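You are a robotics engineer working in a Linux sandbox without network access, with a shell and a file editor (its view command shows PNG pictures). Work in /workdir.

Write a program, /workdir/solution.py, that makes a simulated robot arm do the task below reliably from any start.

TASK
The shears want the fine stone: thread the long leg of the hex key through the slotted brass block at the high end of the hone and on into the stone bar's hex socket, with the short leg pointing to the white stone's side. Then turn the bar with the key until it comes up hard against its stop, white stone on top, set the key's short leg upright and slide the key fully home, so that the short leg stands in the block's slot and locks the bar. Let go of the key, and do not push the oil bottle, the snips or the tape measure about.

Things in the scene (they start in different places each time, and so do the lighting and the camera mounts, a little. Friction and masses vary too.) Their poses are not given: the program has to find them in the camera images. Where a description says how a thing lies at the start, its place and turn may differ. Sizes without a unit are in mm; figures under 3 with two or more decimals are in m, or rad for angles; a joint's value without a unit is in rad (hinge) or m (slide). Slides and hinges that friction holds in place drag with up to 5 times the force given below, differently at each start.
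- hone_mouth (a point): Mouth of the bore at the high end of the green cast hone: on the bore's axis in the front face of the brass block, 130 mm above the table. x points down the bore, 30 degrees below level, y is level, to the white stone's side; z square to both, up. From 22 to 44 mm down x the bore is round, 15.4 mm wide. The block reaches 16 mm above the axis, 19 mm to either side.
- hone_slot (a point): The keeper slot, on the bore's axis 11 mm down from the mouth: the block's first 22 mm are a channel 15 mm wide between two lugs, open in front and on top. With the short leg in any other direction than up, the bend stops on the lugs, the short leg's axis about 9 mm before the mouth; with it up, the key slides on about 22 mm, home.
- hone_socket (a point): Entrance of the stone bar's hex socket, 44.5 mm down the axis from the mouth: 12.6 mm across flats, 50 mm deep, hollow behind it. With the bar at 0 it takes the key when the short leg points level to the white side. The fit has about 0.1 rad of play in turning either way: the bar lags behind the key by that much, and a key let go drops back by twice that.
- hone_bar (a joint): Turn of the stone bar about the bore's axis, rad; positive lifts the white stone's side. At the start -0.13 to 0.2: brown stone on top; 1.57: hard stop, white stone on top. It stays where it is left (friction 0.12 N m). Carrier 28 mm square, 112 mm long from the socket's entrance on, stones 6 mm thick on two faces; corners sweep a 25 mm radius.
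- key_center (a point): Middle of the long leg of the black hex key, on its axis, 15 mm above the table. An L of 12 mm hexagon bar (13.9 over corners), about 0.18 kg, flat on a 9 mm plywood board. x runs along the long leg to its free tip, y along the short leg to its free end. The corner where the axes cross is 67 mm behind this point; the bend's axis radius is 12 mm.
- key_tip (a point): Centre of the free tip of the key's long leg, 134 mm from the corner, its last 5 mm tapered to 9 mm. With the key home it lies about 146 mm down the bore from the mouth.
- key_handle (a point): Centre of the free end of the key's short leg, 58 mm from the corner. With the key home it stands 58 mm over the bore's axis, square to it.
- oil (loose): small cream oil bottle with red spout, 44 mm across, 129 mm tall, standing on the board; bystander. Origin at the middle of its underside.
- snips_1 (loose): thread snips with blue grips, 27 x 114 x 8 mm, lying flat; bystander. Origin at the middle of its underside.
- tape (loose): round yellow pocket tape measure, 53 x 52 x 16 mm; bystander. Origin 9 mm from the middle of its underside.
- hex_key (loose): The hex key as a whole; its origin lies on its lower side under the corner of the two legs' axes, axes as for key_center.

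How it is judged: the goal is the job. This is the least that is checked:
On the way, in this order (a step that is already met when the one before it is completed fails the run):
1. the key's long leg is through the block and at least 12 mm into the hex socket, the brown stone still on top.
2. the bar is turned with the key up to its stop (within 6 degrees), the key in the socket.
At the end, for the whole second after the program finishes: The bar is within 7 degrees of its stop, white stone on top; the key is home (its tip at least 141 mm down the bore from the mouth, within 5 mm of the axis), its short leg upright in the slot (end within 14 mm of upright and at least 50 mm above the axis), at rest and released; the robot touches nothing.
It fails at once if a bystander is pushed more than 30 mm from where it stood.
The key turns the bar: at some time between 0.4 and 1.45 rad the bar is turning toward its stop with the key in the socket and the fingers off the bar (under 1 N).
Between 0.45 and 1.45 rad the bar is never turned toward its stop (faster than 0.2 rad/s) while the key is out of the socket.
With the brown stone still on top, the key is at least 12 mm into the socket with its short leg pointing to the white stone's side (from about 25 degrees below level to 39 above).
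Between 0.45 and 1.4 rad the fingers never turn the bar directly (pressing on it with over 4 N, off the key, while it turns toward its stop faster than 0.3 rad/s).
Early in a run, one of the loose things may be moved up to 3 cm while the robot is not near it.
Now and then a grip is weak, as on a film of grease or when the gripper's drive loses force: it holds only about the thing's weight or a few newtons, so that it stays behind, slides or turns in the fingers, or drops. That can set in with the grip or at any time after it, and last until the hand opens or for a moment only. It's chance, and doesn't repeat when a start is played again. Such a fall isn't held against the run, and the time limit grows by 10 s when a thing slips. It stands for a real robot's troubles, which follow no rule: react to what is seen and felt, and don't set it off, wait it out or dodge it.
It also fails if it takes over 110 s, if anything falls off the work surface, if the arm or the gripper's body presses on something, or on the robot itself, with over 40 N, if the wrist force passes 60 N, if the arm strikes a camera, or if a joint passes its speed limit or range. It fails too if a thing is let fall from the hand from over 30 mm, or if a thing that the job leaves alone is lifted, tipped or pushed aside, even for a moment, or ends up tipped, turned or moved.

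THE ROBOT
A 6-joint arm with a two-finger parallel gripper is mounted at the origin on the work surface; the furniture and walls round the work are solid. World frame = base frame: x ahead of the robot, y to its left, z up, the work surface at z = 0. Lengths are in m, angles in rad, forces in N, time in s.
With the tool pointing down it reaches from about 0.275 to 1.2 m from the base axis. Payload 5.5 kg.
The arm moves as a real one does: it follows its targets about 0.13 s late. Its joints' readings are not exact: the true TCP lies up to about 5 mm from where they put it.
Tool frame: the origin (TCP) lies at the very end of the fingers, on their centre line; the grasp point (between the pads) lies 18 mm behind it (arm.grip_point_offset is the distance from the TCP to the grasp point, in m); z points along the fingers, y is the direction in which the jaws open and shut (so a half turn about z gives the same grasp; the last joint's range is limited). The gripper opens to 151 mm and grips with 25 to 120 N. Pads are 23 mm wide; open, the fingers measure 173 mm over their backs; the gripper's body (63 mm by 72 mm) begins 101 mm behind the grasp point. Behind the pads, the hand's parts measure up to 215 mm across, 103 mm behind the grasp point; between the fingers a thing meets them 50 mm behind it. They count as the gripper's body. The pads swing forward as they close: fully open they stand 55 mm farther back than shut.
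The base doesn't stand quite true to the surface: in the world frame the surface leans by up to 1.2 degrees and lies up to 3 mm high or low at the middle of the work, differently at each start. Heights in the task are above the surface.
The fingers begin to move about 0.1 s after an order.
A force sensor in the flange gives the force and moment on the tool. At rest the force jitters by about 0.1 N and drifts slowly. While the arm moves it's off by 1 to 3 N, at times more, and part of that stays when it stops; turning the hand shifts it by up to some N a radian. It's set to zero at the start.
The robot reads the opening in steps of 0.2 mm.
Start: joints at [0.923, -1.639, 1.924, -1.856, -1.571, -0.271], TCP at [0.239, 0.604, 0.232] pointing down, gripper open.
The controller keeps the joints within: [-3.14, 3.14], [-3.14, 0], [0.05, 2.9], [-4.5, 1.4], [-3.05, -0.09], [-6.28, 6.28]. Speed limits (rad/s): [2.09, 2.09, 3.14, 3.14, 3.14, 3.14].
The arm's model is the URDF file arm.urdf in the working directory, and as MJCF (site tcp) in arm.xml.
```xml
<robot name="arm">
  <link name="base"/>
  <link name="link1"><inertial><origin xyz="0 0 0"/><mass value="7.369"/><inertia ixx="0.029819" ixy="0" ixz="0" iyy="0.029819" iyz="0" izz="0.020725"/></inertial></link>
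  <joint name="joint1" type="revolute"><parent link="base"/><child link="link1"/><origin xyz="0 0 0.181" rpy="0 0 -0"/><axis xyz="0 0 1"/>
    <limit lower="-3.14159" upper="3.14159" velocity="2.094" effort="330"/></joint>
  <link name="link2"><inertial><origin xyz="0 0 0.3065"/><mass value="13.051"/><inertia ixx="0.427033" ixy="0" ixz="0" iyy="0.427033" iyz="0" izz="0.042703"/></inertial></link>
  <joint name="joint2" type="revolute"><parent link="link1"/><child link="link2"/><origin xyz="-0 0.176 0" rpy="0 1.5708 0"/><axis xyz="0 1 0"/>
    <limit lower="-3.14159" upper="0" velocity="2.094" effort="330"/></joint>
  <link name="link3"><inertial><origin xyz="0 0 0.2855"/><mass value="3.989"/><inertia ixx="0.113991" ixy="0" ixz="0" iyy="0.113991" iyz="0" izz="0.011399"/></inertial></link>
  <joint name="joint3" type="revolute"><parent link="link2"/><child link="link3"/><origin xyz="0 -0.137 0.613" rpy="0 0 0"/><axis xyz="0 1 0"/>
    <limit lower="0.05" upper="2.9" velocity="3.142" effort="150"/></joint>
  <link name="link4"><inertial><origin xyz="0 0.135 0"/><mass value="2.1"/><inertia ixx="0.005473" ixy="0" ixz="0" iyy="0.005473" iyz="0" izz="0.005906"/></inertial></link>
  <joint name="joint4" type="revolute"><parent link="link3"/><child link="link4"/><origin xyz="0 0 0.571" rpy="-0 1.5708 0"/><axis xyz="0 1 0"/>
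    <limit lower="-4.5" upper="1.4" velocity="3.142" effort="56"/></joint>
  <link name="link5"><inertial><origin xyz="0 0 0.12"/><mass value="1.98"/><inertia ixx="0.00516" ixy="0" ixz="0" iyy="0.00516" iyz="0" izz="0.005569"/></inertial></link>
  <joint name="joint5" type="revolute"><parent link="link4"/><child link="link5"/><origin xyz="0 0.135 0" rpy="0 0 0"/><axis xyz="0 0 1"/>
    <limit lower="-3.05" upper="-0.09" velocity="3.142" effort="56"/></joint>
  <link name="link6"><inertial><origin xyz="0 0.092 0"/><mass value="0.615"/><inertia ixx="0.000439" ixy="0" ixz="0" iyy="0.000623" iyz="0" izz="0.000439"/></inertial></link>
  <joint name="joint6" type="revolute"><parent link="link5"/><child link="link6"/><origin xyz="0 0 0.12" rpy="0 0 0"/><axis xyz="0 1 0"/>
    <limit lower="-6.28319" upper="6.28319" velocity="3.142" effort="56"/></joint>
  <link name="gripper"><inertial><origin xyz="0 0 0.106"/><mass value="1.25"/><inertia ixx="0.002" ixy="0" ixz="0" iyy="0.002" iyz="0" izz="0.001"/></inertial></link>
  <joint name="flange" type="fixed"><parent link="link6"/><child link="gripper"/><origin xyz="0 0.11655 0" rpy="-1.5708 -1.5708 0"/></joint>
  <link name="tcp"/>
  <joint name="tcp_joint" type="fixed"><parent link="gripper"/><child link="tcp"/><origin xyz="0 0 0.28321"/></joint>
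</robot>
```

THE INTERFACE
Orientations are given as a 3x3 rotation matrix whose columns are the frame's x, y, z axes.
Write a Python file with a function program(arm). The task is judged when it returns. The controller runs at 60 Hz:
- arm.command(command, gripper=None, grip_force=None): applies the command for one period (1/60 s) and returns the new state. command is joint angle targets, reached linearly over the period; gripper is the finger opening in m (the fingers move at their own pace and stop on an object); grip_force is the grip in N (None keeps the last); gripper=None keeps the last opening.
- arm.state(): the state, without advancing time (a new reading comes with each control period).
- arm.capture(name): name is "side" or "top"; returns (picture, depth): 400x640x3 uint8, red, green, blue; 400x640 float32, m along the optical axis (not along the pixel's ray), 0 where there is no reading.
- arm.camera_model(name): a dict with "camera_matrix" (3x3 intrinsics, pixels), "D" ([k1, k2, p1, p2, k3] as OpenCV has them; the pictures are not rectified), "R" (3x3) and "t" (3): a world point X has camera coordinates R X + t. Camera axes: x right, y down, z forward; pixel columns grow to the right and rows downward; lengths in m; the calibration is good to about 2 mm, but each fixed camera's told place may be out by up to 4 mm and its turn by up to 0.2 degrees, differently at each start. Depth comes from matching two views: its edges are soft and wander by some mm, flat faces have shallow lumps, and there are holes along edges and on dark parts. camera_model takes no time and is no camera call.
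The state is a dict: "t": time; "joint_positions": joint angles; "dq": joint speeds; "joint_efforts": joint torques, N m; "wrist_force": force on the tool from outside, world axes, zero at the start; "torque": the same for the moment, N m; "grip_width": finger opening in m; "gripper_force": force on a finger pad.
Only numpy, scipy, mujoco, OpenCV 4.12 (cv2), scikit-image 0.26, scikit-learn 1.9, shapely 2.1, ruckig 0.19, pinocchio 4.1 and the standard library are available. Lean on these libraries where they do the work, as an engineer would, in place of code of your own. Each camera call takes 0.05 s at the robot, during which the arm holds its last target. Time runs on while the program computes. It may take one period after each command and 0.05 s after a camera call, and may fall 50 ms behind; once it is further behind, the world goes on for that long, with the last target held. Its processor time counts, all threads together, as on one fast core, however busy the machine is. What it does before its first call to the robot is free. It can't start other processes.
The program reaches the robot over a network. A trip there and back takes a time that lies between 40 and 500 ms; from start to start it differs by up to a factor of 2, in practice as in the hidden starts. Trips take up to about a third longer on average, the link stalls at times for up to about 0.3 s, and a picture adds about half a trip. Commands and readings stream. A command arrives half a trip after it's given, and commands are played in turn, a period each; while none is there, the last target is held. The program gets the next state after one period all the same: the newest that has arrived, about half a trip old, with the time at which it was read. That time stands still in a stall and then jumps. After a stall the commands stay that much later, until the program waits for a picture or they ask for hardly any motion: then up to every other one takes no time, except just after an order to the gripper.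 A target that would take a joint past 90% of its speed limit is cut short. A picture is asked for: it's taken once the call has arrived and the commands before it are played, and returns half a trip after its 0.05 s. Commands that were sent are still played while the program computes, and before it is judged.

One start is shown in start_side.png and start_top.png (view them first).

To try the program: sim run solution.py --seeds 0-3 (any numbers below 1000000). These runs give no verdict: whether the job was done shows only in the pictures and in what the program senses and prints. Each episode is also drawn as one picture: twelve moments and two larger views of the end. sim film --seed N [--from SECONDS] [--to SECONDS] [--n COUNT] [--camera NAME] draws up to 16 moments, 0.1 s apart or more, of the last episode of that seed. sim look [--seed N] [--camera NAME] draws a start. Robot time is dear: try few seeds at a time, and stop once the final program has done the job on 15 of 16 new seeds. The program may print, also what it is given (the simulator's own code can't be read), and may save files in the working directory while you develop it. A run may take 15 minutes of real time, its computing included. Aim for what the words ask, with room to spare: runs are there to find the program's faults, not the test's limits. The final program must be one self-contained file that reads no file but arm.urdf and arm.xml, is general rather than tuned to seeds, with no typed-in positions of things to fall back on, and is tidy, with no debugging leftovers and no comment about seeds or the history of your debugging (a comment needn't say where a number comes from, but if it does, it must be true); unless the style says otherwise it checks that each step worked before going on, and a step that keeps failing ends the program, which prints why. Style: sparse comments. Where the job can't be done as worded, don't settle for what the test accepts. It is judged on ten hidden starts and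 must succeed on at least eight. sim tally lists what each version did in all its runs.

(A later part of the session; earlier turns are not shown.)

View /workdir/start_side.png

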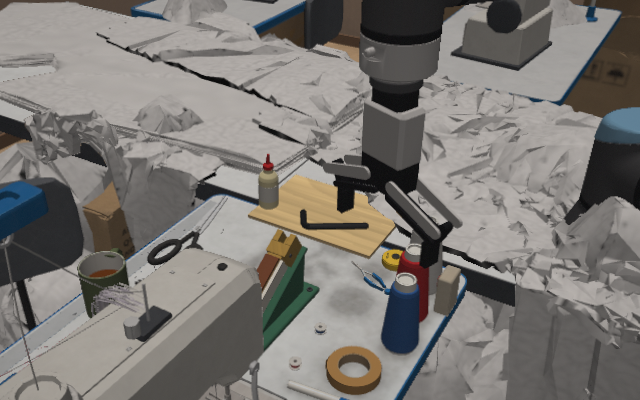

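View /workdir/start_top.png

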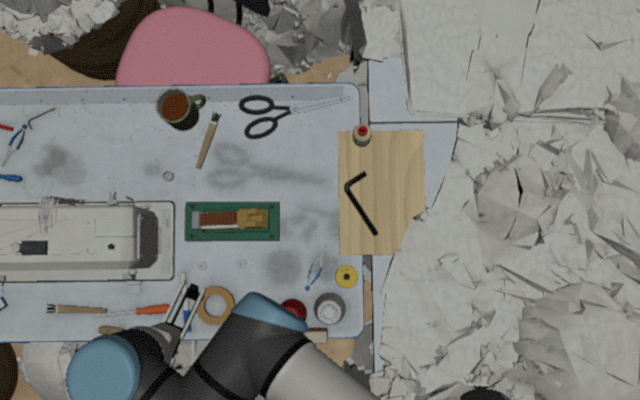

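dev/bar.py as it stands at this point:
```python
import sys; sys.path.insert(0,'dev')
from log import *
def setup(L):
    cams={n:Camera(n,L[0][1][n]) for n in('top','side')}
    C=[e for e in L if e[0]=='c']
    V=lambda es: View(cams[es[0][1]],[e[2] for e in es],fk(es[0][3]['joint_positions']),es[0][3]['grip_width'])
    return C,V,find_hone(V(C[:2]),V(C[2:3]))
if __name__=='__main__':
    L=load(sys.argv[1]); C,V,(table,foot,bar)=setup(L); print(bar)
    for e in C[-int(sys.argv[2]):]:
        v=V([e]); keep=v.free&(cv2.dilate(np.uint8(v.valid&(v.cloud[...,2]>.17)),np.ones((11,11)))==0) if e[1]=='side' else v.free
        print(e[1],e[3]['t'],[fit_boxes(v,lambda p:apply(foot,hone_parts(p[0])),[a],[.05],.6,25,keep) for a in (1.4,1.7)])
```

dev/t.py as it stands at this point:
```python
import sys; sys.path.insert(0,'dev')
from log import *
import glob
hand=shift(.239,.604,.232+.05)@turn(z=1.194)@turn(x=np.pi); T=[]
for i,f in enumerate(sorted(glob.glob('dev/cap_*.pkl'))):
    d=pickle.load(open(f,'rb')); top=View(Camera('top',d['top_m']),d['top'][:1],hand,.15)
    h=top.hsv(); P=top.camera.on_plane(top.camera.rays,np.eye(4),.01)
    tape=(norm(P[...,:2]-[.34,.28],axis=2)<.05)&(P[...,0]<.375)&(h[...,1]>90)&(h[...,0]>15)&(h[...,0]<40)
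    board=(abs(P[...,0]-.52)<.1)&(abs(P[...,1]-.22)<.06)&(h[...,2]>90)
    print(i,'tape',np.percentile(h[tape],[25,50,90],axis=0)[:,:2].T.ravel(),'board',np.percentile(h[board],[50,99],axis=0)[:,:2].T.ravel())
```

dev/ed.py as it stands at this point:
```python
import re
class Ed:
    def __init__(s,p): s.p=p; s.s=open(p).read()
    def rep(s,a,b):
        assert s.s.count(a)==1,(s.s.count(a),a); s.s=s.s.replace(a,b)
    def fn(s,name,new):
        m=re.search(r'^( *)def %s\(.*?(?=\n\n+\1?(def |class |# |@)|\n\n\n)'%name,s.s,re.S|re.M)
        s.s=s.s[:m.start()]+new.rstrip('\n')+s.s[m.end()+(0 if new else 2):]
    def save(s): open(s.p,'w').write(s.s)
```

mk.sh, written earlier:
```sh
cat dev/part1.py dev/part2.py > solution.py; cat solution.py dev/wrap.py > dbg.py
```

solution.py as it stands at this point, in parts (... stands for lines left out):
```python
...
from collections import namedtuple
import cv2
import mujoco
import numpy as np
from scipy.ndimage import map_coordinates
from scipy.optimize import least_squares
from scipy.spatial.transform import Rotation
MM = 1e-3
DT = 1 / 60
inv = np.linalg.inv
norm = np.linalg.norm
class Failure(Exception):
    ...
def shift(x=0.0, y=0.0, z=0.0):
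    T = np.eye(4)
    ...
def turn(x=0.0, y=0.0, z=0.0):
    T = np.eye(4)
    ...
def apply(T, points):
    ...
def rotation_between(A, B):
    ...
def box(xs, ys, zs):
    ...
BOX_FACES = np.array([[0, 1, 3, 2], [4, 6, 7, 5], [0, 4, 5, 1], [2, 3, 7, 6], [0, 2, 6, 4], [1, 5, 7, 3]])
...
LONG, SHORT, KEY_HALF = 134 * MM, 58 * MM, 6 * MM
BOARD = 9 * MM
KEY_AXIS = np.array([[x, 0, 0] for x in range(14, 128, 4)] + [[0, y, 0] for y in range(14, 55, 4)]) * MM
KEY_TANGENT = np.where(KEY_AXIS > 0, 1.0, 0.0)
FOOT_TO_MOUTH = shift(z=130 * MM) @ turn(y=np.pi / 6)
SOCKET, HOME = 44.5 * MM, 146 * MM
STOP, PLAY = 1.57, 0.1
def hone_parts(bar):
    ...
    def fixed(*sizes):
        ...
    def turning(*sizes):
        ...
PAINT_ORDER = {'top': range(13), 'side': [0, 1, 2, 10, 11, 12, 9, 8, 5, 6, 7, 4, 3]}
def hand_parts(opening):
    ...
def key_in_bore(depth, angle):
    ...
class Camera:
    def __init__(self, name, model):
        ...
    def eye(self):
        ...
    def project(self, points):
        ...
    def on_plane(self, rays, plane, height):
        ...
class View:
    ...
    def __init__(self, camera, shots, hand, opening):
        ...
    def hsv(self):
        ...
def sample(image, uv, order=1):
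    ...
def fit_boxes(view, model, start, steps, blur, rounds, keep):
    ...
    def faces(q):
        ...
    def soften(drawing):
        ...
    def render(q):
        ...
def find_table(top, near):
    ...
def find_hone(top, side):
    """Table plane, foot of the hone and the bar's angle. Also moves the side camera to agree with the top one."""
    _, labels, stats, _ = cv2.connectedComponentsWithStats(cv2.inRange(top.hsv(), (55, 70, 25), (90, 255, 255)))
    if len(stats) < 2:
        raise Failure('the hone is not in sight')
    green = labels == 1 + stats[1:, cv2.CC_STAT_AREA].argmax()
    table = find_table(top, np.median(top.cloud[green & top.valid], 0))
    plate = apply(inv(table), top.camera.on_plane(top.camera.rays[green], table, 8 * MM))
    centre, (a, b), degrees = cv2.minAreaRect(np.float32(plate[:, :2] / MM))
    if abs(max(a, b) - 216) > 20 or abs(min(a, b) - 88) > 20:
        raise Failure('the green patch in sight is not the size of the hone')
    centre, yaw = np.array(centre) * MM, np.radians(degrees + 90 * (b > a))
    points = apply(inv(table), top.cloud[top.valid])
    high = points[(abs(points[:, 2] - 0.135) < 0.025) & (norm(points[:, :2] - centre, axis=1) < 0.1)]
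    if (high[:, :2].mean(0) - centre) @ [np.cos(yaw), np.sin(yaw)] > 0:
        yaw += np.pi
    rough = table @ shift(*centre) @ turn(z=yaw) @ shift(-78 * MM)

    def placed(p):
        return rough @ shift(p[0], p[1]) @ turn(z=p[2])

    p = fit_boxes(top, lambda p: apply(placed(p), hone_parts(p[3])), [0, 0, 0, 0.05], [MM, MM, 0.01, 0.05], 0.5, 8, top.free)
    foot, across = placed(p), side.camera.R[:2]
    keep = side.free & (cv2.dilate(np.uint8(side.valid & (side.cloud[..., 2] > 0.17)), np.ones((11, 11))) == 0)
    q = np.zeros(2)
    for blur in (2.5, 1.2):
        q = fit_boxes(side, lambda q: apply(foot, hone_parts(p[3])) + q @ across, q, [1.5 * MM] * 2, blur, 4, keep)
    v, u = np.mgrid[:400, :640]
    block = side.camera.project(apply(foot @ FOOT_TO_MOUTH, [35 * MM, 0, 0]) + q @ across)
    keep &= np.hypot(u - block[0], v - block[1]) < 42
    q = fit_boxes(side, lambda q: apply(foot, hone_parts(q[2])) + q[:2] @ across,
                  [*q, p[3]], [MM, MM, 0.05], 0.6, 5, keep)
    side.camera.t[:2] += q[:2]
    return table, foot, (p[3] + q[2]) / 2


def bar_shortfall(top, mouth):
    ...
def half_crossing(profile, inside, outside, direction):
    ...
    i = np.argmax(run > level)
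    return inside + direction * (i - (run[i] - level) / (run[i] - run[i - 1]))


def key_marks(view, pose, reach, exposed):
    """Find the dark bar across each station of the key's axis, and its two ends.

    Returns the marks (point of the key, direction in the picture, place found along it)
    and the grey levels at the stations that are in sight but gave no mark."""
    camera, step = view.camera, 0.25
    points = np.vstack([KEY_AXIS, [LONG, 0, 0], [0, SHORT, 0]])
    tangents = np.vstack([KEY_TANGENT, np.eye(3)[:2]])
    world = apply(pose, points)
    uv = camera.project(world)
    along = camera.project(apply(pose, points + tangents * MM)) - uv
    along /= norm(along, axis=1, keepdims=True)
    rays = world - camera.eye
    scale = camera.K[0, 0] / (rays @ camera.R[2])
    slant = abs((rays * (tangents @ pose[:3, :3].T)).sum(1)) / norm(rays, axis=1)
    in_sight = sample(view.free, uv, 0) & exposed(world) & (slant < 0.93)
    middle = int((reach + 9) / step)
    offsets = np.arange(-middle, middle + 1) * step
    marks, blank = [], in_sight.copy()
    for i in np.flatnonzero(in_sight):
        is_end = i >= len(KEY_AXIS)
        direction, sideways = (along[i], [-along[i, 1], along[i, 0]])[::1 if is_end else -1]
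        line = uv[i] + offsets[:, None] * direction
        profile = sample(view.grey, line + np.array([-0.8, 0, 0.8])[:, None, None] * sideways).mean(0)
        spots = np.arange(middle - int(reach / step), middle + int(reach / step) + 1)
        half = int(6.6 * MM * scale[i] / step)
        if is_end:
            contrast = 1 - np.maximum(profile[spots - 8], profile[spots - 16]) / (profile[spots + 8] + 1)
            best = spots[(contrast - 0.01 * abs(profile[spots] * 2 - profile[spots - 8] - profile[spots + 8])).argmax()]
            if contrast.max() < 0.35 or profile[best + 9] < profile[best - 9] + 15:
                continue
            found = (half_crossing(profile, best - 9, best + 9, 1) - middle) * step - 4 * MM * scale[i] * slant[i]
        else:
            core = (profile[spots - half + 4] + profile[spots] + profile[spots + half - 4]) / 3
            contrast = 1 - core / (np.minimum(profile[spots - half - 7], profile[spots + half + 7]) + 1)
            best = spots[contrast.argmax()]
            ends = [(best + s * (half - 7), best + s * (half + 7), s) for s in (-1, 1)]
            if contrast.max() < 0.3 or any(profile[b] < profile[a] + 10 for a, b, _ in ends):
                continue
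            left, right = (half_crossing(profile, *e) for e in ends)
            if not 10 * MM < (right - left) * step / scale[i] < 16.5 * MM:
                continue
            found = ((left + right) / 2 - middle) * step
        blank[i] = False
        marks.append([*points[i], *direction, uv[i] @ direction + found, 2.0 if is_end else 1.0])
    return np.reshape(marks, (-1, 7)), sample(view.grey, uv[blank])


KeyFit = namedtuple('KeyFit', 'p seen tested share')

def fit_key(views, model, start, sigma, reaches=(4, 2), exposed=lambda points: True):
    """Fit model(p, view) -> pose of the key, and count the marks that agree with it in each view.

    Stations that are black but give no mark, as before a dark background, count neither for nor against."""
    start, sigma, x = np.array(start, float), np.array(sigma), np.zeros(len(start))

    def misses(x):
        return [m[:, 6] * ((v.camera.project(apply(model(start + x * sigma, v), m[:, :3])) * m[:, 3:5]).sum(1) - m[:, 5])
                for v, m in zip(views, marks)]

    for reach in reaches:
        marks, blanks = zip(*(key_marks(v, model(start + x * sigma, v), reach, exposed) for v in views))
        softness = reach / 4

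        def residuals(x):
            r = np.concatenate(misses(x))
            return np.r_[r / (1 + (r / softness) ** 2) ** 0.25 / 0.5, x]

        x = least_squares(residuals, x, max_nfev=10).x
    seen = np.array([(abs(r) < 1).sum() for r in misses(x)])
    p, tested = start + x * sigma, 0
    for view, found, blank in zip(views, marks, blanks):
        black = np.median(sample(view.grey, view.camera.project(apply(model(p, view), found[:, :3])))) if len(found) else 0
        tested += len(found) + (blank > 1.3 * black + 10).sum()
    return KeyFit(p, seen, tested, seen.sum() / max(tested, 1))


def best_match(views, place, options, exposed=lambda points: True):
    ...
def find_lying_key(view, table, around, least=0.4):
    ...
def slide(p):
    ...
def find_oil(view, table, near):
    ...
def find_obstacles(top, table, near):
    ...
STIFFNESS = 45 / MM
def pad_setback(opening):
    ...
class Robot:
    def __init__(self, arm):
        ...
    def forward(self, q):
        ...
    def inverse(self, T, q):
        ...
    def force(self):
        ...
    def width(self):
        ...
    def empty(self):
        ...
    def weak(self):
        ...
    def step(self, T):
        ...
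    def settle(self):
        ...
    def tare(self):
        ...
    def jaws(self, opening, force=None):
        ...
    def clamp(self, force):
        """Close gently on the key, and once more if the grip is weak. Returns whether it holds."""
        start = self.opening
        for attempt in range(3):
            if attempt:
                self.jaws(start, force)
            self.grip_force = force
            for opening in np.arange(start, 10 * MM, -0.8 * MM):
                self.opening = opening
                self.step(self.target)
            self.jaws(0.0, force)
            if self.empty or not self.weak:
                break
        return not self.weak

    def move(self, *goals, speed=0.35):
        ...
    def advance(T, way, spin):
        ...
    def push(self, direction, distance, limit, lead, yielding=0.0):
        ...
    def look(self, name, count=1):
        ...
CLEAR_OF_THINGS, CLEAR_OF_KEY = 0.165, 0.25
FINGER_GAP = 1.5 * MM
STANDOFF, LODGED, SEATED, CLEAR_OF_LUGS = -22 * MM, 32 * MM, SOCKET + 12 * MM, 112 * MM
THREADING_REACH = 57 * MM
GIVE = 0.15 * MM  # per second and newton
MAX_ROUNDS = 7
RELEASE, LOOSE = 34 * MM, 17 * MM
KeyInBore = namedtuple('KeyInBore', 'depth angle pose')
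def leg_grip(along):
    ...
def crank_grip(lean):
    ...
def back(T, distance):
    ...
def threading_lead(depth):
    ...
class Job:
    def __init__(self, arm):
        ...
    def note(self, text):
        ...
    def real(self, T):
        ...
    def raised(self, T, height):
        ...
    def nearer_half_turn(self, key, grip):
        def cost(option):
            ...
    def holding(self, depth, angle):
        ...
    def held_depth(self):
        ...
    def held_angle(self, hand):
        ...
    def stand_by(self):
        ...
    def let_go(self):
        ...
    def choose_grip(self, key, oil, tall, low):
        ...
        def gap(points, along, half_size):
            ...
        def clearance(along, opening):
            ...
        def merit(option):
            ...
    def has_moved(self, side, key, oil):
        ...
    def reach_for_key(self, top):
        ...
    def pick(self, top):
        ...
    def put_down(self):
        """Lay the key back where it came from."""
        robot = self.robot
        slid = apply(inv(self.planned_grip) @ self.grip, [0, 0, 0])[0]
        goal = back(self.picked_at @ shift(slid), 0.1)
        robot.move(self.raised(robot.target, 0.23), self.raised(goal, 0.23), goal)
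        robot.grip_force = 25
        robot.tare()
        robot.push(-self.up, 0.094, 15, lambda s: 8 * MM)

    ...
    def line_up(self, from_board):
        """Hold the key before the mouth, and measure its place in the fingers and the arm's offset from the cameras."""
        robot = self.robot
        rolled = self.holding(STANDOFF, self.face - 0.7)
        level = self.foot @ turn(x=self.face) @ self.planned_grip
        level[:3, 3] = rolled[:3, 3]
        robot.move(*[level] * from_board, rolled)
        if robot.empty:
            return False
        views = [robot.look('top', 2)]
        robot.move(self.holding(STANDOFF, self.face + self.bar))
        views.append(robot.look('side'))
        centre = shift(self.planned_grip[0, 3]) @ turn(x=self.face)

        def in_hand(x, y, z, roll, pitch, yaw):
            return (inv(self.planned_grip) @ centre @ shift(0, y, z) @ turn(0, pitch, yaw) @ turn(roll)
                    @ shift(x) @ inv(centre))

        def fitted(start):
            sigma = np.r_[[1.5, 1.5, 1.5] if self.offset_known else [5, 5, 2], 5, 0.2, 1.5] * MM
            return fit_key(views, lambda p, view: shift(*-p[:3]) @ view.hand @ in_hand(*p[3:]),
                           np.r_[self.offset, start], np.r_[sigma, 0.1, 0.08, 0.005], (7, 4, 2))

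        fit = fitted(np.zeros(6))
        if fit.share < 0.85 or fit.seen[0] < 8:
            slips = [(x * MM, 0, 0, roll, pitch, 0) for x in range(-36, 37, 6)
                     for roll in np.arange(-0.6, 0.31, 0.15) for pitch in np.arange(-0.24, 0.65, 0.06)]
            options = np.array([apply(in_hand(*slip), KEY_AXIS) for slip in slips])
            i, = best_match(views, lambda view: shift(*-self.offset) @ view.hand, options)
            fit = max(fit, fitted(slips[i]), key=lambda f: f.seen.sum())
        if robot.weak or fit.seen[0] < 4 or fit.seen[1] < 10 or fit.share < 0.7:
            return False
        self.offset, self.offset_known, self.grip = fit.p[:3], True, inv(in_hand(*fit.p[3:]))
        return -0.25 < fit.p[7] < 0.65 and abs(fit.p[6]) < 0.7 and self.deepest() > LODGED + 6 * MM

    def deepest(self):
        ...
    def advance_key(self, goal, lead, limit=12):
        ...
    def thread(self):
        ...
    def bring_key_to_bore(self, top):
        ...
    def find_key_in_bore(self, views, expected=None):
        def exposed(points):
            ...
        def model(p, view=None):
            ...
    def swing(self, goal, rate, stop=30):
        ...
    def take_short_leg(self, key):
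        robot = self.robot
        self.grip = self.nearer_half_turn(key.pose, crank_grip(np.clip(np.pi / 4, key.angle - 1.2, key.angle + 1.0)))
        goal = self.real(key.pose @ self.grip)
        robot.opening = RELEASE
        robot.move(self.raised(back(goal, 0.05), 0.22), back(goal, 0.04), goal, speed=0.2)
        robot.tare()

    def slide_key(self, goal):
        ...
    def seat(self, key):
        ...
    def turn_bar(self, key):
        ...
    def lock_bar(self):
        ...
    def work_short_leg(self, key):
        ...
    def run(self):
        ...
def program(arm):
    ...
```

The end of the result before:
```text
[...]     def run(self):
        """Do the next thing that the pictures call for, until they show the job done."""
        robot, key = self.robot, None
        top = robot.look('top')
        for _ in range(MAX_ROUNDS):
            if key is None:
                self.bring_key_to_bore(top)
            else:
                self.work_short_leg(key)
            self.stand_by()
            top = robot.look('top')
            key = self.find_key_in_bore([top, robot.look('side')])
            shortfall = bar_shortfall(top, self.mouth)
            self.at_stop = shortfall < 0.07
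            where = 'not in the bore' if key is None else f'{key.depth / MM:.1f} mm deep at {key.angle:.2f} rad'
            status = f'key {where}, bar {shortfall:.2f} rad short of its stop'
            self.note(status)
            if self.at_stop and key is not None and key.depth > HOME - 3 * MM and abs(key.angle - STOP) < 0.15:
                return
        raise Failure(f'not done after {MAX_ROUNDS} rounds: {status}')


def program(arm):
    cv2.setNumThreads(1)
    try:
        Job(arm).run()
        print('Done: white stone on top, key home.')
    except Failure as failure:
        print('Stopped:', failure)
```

```bash
cd /workdir; cat > dev/t.py <<'E'
import sys,glob; sys.path.insert(0,'dev')
from bar import *
for f in sorted(glob.glob('dev/logs/*.pkl')):
    L=load(f[-10:-4]); C,V,(table,foot,bar)=setup(L); P=[]
    for e in C:
        v=V([e]); ok=cv2.erode(np.uint8(v.valid&v.free),np.ones((5,5)))>0; p=v.cloud[ok][::3]
        if e[3]['grip_width']<.02 or e[3]['t']<2: continue
        q=apply(inv(foot),p); p=p[(p[:,2]>.06)&(p[:,2]<.165)&~((abs(q[:,1])<.07)&(q[:,0]>-.13)&(q[:,0]<.2))&(norm(p[:,:2]-[.45,.4],axis=1)<.4)]; P.append(p)
    P=np.vstack(P); best=(1,)
    for e in [e for e in L if e[0]=='s'][::20]:
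        A=fk(e[3]['joint_positions'])
        if A[2,2]<-.95: continue
        q=apply(inv(A),P)
        for b in hand_parts(e[3]['grip_width']):
            d=norm(np.maximum(np.maximum(b.min(0)-q,q-b.max(0)),0),axis=1); i=np.argpartition(d,8)[8]
            if d[i]<best[0]: best=(d[i].round(3),e[3]['t'],P[i].round(2))
    print(f[-10:-4],foot[:2,3],best)
E
python3 dev/t.py
```

```text
316020 [0.522 0.384] (np.float64(0.103), 25.275, array([0.62, 0.27, 0.12]))
316584 [0.534 0.412] (np.float64(0.037), 71.6167, array([0.26, 0.44, 0.15]))
317457 [0.466 0.425] (np.float64(0.081), 49.875, array([0.26, 0.43, 0.15]))
328191 [0.513 0.373] (np.float64(0.078), 63.225, array([0.26, 0.49, 0.15]))
333484 [0.456 0.457] (np.float64(0.05), 80.0833, array([0.26, 0.43, 0.14]))
337583 [0.522 0.425] (np.float64(0.048), 51.7, array([0.25, 0.42, 0.14]))
342962 [0.552 0.395] (np.float64(0.094), 15.4667, array([0.54, 0.24, 0.09]))
343851 [0.411 0.375] (np.float64(0.025), 50.8333, array([0.28, 0.4 , 0.14]))
344222 [0.497 0.389] (np.float64(0.071), 22.3333, array([0.66, 0.29, 0.11]))
346094 [0.554 0.407] (np.float64(0.137), 26.8583, array([0.65, 0.25, 0.1 ]))
350757 [0.521 0.452] (np.float64(0.094), 48.3167, array([0.24, 0.49, 0.14]))
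```

```bash
cd /workdir; python3 - <<'E'
import sys; sys.path.insert(0,'dev')
from ed import Ed
e=Ed('dev/part1.py')
e.rep('''    p = fit_boxes(top, lambda p: apply(placed(p), hone_parts(p[3])), [0, 0, 0, 0.05], [MM, MM, 0.01, 0.05], 0.5, 8, top.free)''',
'''    p = fit_boxes(top, lambda p: apply(placed(p), hone_parts(p[3])),
                  [0, 0, 0, 0.05], [MM, MM, 0.01, 0.05], 0.5, 8, top.free)''')
e.rep('''        return [m[:, 6] * ((v.camera.project(apply(model(start + x * sigma, v), m[:, :3])) * m[:, 3:5]).sum(1) - m[:, 5])
                for v, m in zip(views, marks)]''','''        return [m[:, 6] * ((pixels(x, v, m) * m[:, 3:5]).sum(1) - m[:, 5]) for v, m in zip(views, marks)]''')
e.rep('''    def misses(x):''','''    def pixels(x, view, found):
        return view.camera.project(apply(model(start + x * sigma, view), found[:, :3]))

    def misses(x):''')
e.rep('''    p, tested = start + x * sigma, 0
''','''    tested = 0
''')
e.rep("view.camera.project(apply(model(p, view), found[:, :3])))) if","pixels(x, view, found))) if")
e.rep("return KeyFit(p, seen,","return KeyFit(start + x * sigma, seen,")
e.rep("(point of the key, direction in the picture, place found along it)","(point of the key, direction in the picture, place found along it, weight)")
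e.save()
e=Ed('dev/part2.py')
e.rep("key.angle + 1.0","key.angle + 0.9")
e.rep("        robot.move(*[level] * from_board, rolled)","        robot.move(*([level, rolled] if from_board else [rolled]))")
e.rep("and once more if the grip is weak","trying again if the grip is weak")
e.rep("slid = apply(inv(self.planned_grip) @ self.grip, [0, 0, 0])[0]","slid = (inv(self.planned_grip) @ self.grip)[0, 3]")
e.save()
E
sh mk.sh; awk 'length>120{print FILENAME": "FNR}' solution.py; sim run solution.py --seeds 100-107
```

```text
seed 100: ran (66.28 s, 0.89 s of it while the program computed)
  peaks (forces smoothed over 0.04 s; joint_speed as a share of its limit): {'wrist_N': 17.3, 'joint_speed': 0.59}
  printed:
     40.5 s  key 71.3 mm deep at -0.00 rad, bar 0.92 rad short of its stop
     64.5 s  key 145.6 mm deep at 1.54 rad, bar 0.04 rad short of its stop
    Done: white stone on top, key home.
seed 101: ran (116.52 s, 1.52 s of it while the program computed)
  peaks (forces smoothed over 0.04 s; joint_speed as a share of its limit): {'wrist_N': 23.29, 'joint_speed': 0.59}
  printed:
      7.2 s  the key or the bottle has been moved
     33.2 s  the key did not go into the bore
     47.9 s  the key did not go into the bore
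     47.9 s  laying the key down to grip it afresh
     57.6 s  key not in the bore, bar 0.88 rad short of its stop
     89.0 s  key 76.5 mm deep at 0.08 rad, bar 0.89 rad short of its stop
    114.9 s  key 146.4 mm deep at 1.58 rad, bar 0.00 rad short of its stop
    Done: white stone on top, key home.
seed 102: ran (70.66 s, 1.48 s of it while the program computed)
  peaks (forces smoothed over 0.04 s; joint_speed as a share of its limit): {'wrist_N': 24.15, 'joint_speed': 0.65}
  printed:
      4.6 s  the key or the bottle has been moved
     45.3 s  key 78.0 mm deep at 0.10 rad, bar 0.75 rad short of its stop
     69.0 s  key 146.3 mm deep at 1.57 rad, bar 0.00 rad short of its stop
    Done: white stone on top, key home.
seed 103: ran (64.42 s, 1.39 s of it while the program computed)
  peaks (forces smoothed over 0.04 s; joint_speed as a share of its limit): {'wrist_N': 22.6, 'joint_speed': 0.67}
  printed:
      4.2 s  the key or the bottle has been moved
     43.4 s  key 83.2 mm deep at -0.02 rad, bar 0.95 rad short of its stop
     62.8 s  key 149.6 mm deep at 1.57 rad, bar -0.01 rad short of its stop
    Done: white stone on top, key home.
seed 104: ran (58.1 s, 0.69 s of it while the program computed)
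  peaks (forces smoothed over 0.04 s; joint_speed as a share of its limit): {'wrist_N': 23.74, 'joint_speed': 0.57}
  printed:
     34.8 s  key 79.3 mm deep at 0.02 rad, bar 0.63 rad short of its stop
     56.5 s  key 146.0 mm deep at 1.57 rad, bar -0.00 rad short of its stop
    Done: white stone on top, key home.
seed 105: ran (84.58 s, 1.62 s of it while the program computed)
  peaks (forces smoothed over 0.04 s; joint_speed as a share of its limit): {'wrist_N': 25.16, 'joint_speed': 0.6}
  printed:
      4.4 s  the key or the bottle has been moved
     18.2 s  laying the key down to grip it afresh
     28.4 s  key not in the bore, bar 0.97 rad short of its stop
     59.3 s  key 75.1 mm deep at -0.02 rad, bar 0.97 rad short of its stop
     82.9 s  key 145.9 mm deep at 1.58 rad, bar -0.02 rad short of its stop
    Done: white stone on top, key home.
seed 106: ran (91.69 s, 1.59 s of it while the program computed)
  peaks (forces smoothed over 0.04 s; joint_speed as a share of its limit): {'wrist_N': 25.03, 'joint_speed': 0.58}
  printed:
      5.0 s  the key or the bottle has been moved
     20.4 s  laying the key down to grip it afresh
     30.8 s  key not in the bore, bar 1.09 rad short of its stop
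     66.1 s  key 76.6 mm deep at -0.13 rad, bar 1.10 rad short of its stop
     89.9 s  key 146.3 mm deep at 1.58 rad, bar 0.01 rad short of its stop
    Done: white stone on top, key home.
seed 107: ran (15.01 s, 1.66 s of it while the program computed)
  peaks (forces smoothed over 0.04 s; joint_speed as a share of its limit): {'wrist_N': 4.99, 'joint_speed': 0.61}
  printed:
      7.7 s  the key or the bottle has been moved
     10.0 s  the key or the bottle has been moved
    Stopped: the key is not in sight
seed 100 drawn, picture: /workdir/pics/film_52_100.png
seed 101 drawn, picture: /workdir/pics/film_52_101.png
seed 102 drawn, picture: /workdir/pics/film_52_102.png
seed 103 drawn, picture: /workdir/pics/film_52_103.png
seed 104 drawn, picture: /workdir/pics/film_52_104.png
seed 105 drawn, picture: /workdir/pics/film_52_105.png
seed 106 drawn, picture: /workdir/pics/film_52_106.png
seed 107 drawn, picture: /workdir/pics/film_52_107.png
8 run
```

```bash
cd /workdir; cat >> dev/wrap.py <<'E'
_fk = fit_key
def fit_key(views, *a, **k):
    f = _fk(views, *a, **k); print('        fit', [v.camera.name for v in views], (f.p * 1e3).round(1), f.seen, f.tested, round(f.share, 2)); return f
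_push = Robot.push
def _p(s, d, *a):
    r = _push(s, d, *a); print('        push %.1f' % s.state['t'], round(a[0], 3), r, s.force.round(1), s.width, round(s.state['gripper_force'])); return r
Robot.push = _p
E
sh mk.sh; sim run dbg.py --seeds 101,105,106,107
```

View /workdir/pics/film_52_107.png

```text
seed 101: ran (61.35 s, 1.48 s of it while the program computed)
  peaks (forces smoothed over 0.04 s; joint_speed as a share of its limit): {'wrist_N': 22.83, 'joint_speed': 0.59}
  printed:
    /workdir/dev/logs/313698.pkl
            fit ['top'] [ 1.4 -4.4 53.2] [42] 42 1.0
            fit ['side'] [ 1.4  0.1 -1.8] [32] 32 1.0
            fit ['side'] [ 1.3  0.1 28.5] [8] 32 0.25
      7.3 s  the key or the bottle has been moved
            fit ['side'] [ -3.    4.6 -55. ] [42] 42 1.0
            fit ['side'] [ 0.2  0.  -1. ] [41] 41 1.0
            fit ['side'] [ 0.2  0.1 -1.3] [38] 38 1.0
            push 14.6 0.024 True [-2.5 -0.7  6.5] 0.040075 3
            fit ['top', 'side'] [-0.6  3.9  6.9  1.6  0.   0.1  0.3 -3.3  0.4] [17 28] 45 1.0
            push 30.1 0.041 False [ 0.3 -0.2  0.4] 0.007328 56
            fit ['side'] [32.4 42.  -0.   0.  21.8 -5. ] [16] 16 1.0
            push 35.7 0.041 False [ 0.4 -0.9 -0.3] 0.007328 56
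            fit ['top', 'side'] [78.9 80.2  0.2 -0.5 -9.1  2. ] [22 21] 44 0.98
     39.8 s  key 78.9 mm deep at 0.08 rad, bar 0.89 rad short of its stop
            push 55.7 0.077 True [ -0.1 -10.1   8.2] 0.016946 6
            fit ['top', 'side'] [ 146.4 1576.3   -0.    -0.    -1.6    0. ] [9 9] 18 1.0
     59.7 s  key 146.4 mm deep at 1.58 rad, bar 0.00 rad short of its stop
    Done: white stone on top, key home.
seed 105: ran (83.56 s, 2.12 s of it while the program computed)
  peaks (forces smoothed over 0.04 s; joint_speed as a share of its limit): {'wrist_N': 21.51, 'joint_speed': 0.59}
  printed:
    /workdir/dev/logs/368743.pkl
            fit ['top'] [ 0.6 -2.5 47. ] [40] 42 0.95
            fit ['side'] [ 15.6 -15.2 -35. ] [24] 26 0.92
      4.6 s  the key or the bottle has been moved
            fit ['top'] [ 2.7 -1.9 46.9] [41] 42 0.98
            fit ['side'] [-2.2 -0.5  1.2] [20] 20 1.0
            fit ['side'] [-1.9 -0.6  6.8] [6] 6 1.0
            push 15.3 0.024 True [-2.4 -0.1  5.4] 0.040075 3
     18.6 s  laying the key down to grip it afresh
            push 25.1 0.094 False [-0.1  0.3  0.3] 0.007328 56
            fit ['top', 'side'] [  125.9 -1246.3     0.     -0.     -0.5    -0.5] [0 1] 10 0.1
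     28.9 s  key not in the bore, bar 0.97 rad short of its stop
            fit ['top'] [ 0.  -3.4 37.5] [41] 42 0.98
            push 34.2 0.02 True [-2.2  0.   5.9] 0.040075 3
            fit ['top', 'side'] [ -2.2   0.2  -1.9  -1.1  -0.   -0.  -17.3   7.5  -0.7] [18 24] 42 1.0
            push 50.4 0.041 False [-0.2 -0.2 -0.6] 0.007328 56
            fit ['side'] [37.1 71.4  0.  -0.  16.4 -4.6] [14] 15 0.93
            push 55.9 0.038 False [ 0.1 -0.2 -0.6] 0.007328 56
            fit ['top', 'side'] [ 75.6 -14.2   0.1  -0.5  -8.    0.5] [23 22] 46 0.98
     59.9 s  key 75.6 mm deep at -0.01 rad, bar 0.97 rad short of its stop
            push 77.7 0.08 True [ -0.1 -10.4   8.8] 0.016946 6
            fit ['top', 'side'] [ 145.9 1579.     0.     0.    -1.4   -0. ] [9 9] 18 1.0
     81.8 s  key 145.9 mm deep at 1.58 rad, bar -0.02 rad short of its stop
    Done: white stone on top, key home.
seed 106: ran (92.53 s, 2.28 s of it while the program computed)
  peaks (forces smoothed over 0.04 s; joint_speed as a share of its limit): {'wrist_N': 24.48, 'joint_speed': 0.58}
  printed:
    /workdir/dev/logs/300288.pkl
            fit ['top'] [ -2.5   0.9 -23.8] [42] 42 1.0
            fit ['side'] [-21.8  -1.2  45.5] [8] 42 0.19
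      5.2 s  the key or the bottle has been moved
            fit ['side'] [  3.7   1.7 -26.6] [41] 41 1.0
            fit ['top'] [ -1.3   2.  -24.3] [42] 42 1.0
            fit ['side'] [-0.8 -0.4 -2.3] [41] 41 1.0
            fit ['side'] [-1.  -0.5 -1.3] [17] 17 1.0
            push 17.6 0.024 True [-1.5 -0.1  3.4] 0.040075 2
     20.8 s  laying the key down to grip it afresh
            push 27.1 0.094 False [ 0.1 -0.1 -0.5] 0.007328 56
            fit ['top', 'side'] [ 130.9 1950.5    0.    -0.1   -1.6   -0.6] [2 0] 14 0.14
     31.5 s  key not in the bore, bar 1.10 rad short of its stop
            fit ['top'] [ -1.7   0.3 -18.1] [42] 42 1.0
            push 38.0 0.02 True [-2.1  0.1  4.2] 0.040075 2
            fit ['top', 'side'] [  0.2   5.4   3.5   0.4   0.   -0.1 -31.5  12.4  -3.8] [15 26] 42 0.98
            push 55.9 0.041 False [-0.   0.2 -0.1] 0.007328 56
            fit ['side'] [ 35.7 -27.2  -0.1   0.   -7.2   2.5] [17] 18 0.94
            push 62.7 0.039 False [-0.8 -0.3 -0. ] 0.007328 56
            fit ['top', 'side'] [  76.7 -139.6    0.3   -0.5   -9.4   -2.7] [22 22] 44 1.0
     66.9 s  key 76.7 mm deep at -0.14 rad, bar 1.10 rad short of its stop
            push 86.4 0.079 True [ -0.5 -11.3  10.2] 0.016946 7
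            fit ['top', 'side'] [ 146.3 1576.1    0.1    0.    -1.6   -0.3] [9 9] 18 1.0
     90.7 s  key 146.3 mm deep at 1.58 rad, bar 0.02 rad short of its stop
    Done: white stone on top, key home.
seed 107: ran (15.33 s, 1.88 s of it while the program computed)
  peaks (forces smoothed over 0.04 s; joint_speed as a share of its limit): {'wrist_N': 4.8, 'joint_speed': 0.6}
  printed:
    /workdir/dev/logs/349146.pkl
            fit ['top'] [ 1.1 -0.6  3.4] [40] 42 0.95
            fit ['side'] [ 1.2 -0.6  0.1] [42] 42 1.0
            fit ['side'] [-0.  -3.7 -9.6] [19] 36 0.53
      7.9 s  the key or the bottle has been moved
            fit ['side'] [ 3.5 -3.  25.4] [30] 38 0.79
            fit ['side'] [ 0.  -0.1  1.2] [30] 38 0.79
     10.2 s  the key or the bottle has been moved
            fit ['side'] [  2.3  -1.1 -22.7] [33] 38 0.87
            fit ['top'] [ 0.2 -1.  10.1] [27] 42 0.64
    Stopped: the key is not in sight
seed 101 drawn, picture: /workdir/pics/film_56_101.png
seed 105 drawn, picture: /workdir/pics/film_56_105.png
seed 106 drawn, picture: /workdir/pics/film_56_106.png
seed 107 drawn, picture: /workdir/pics/film_56_107.png
4 run
```

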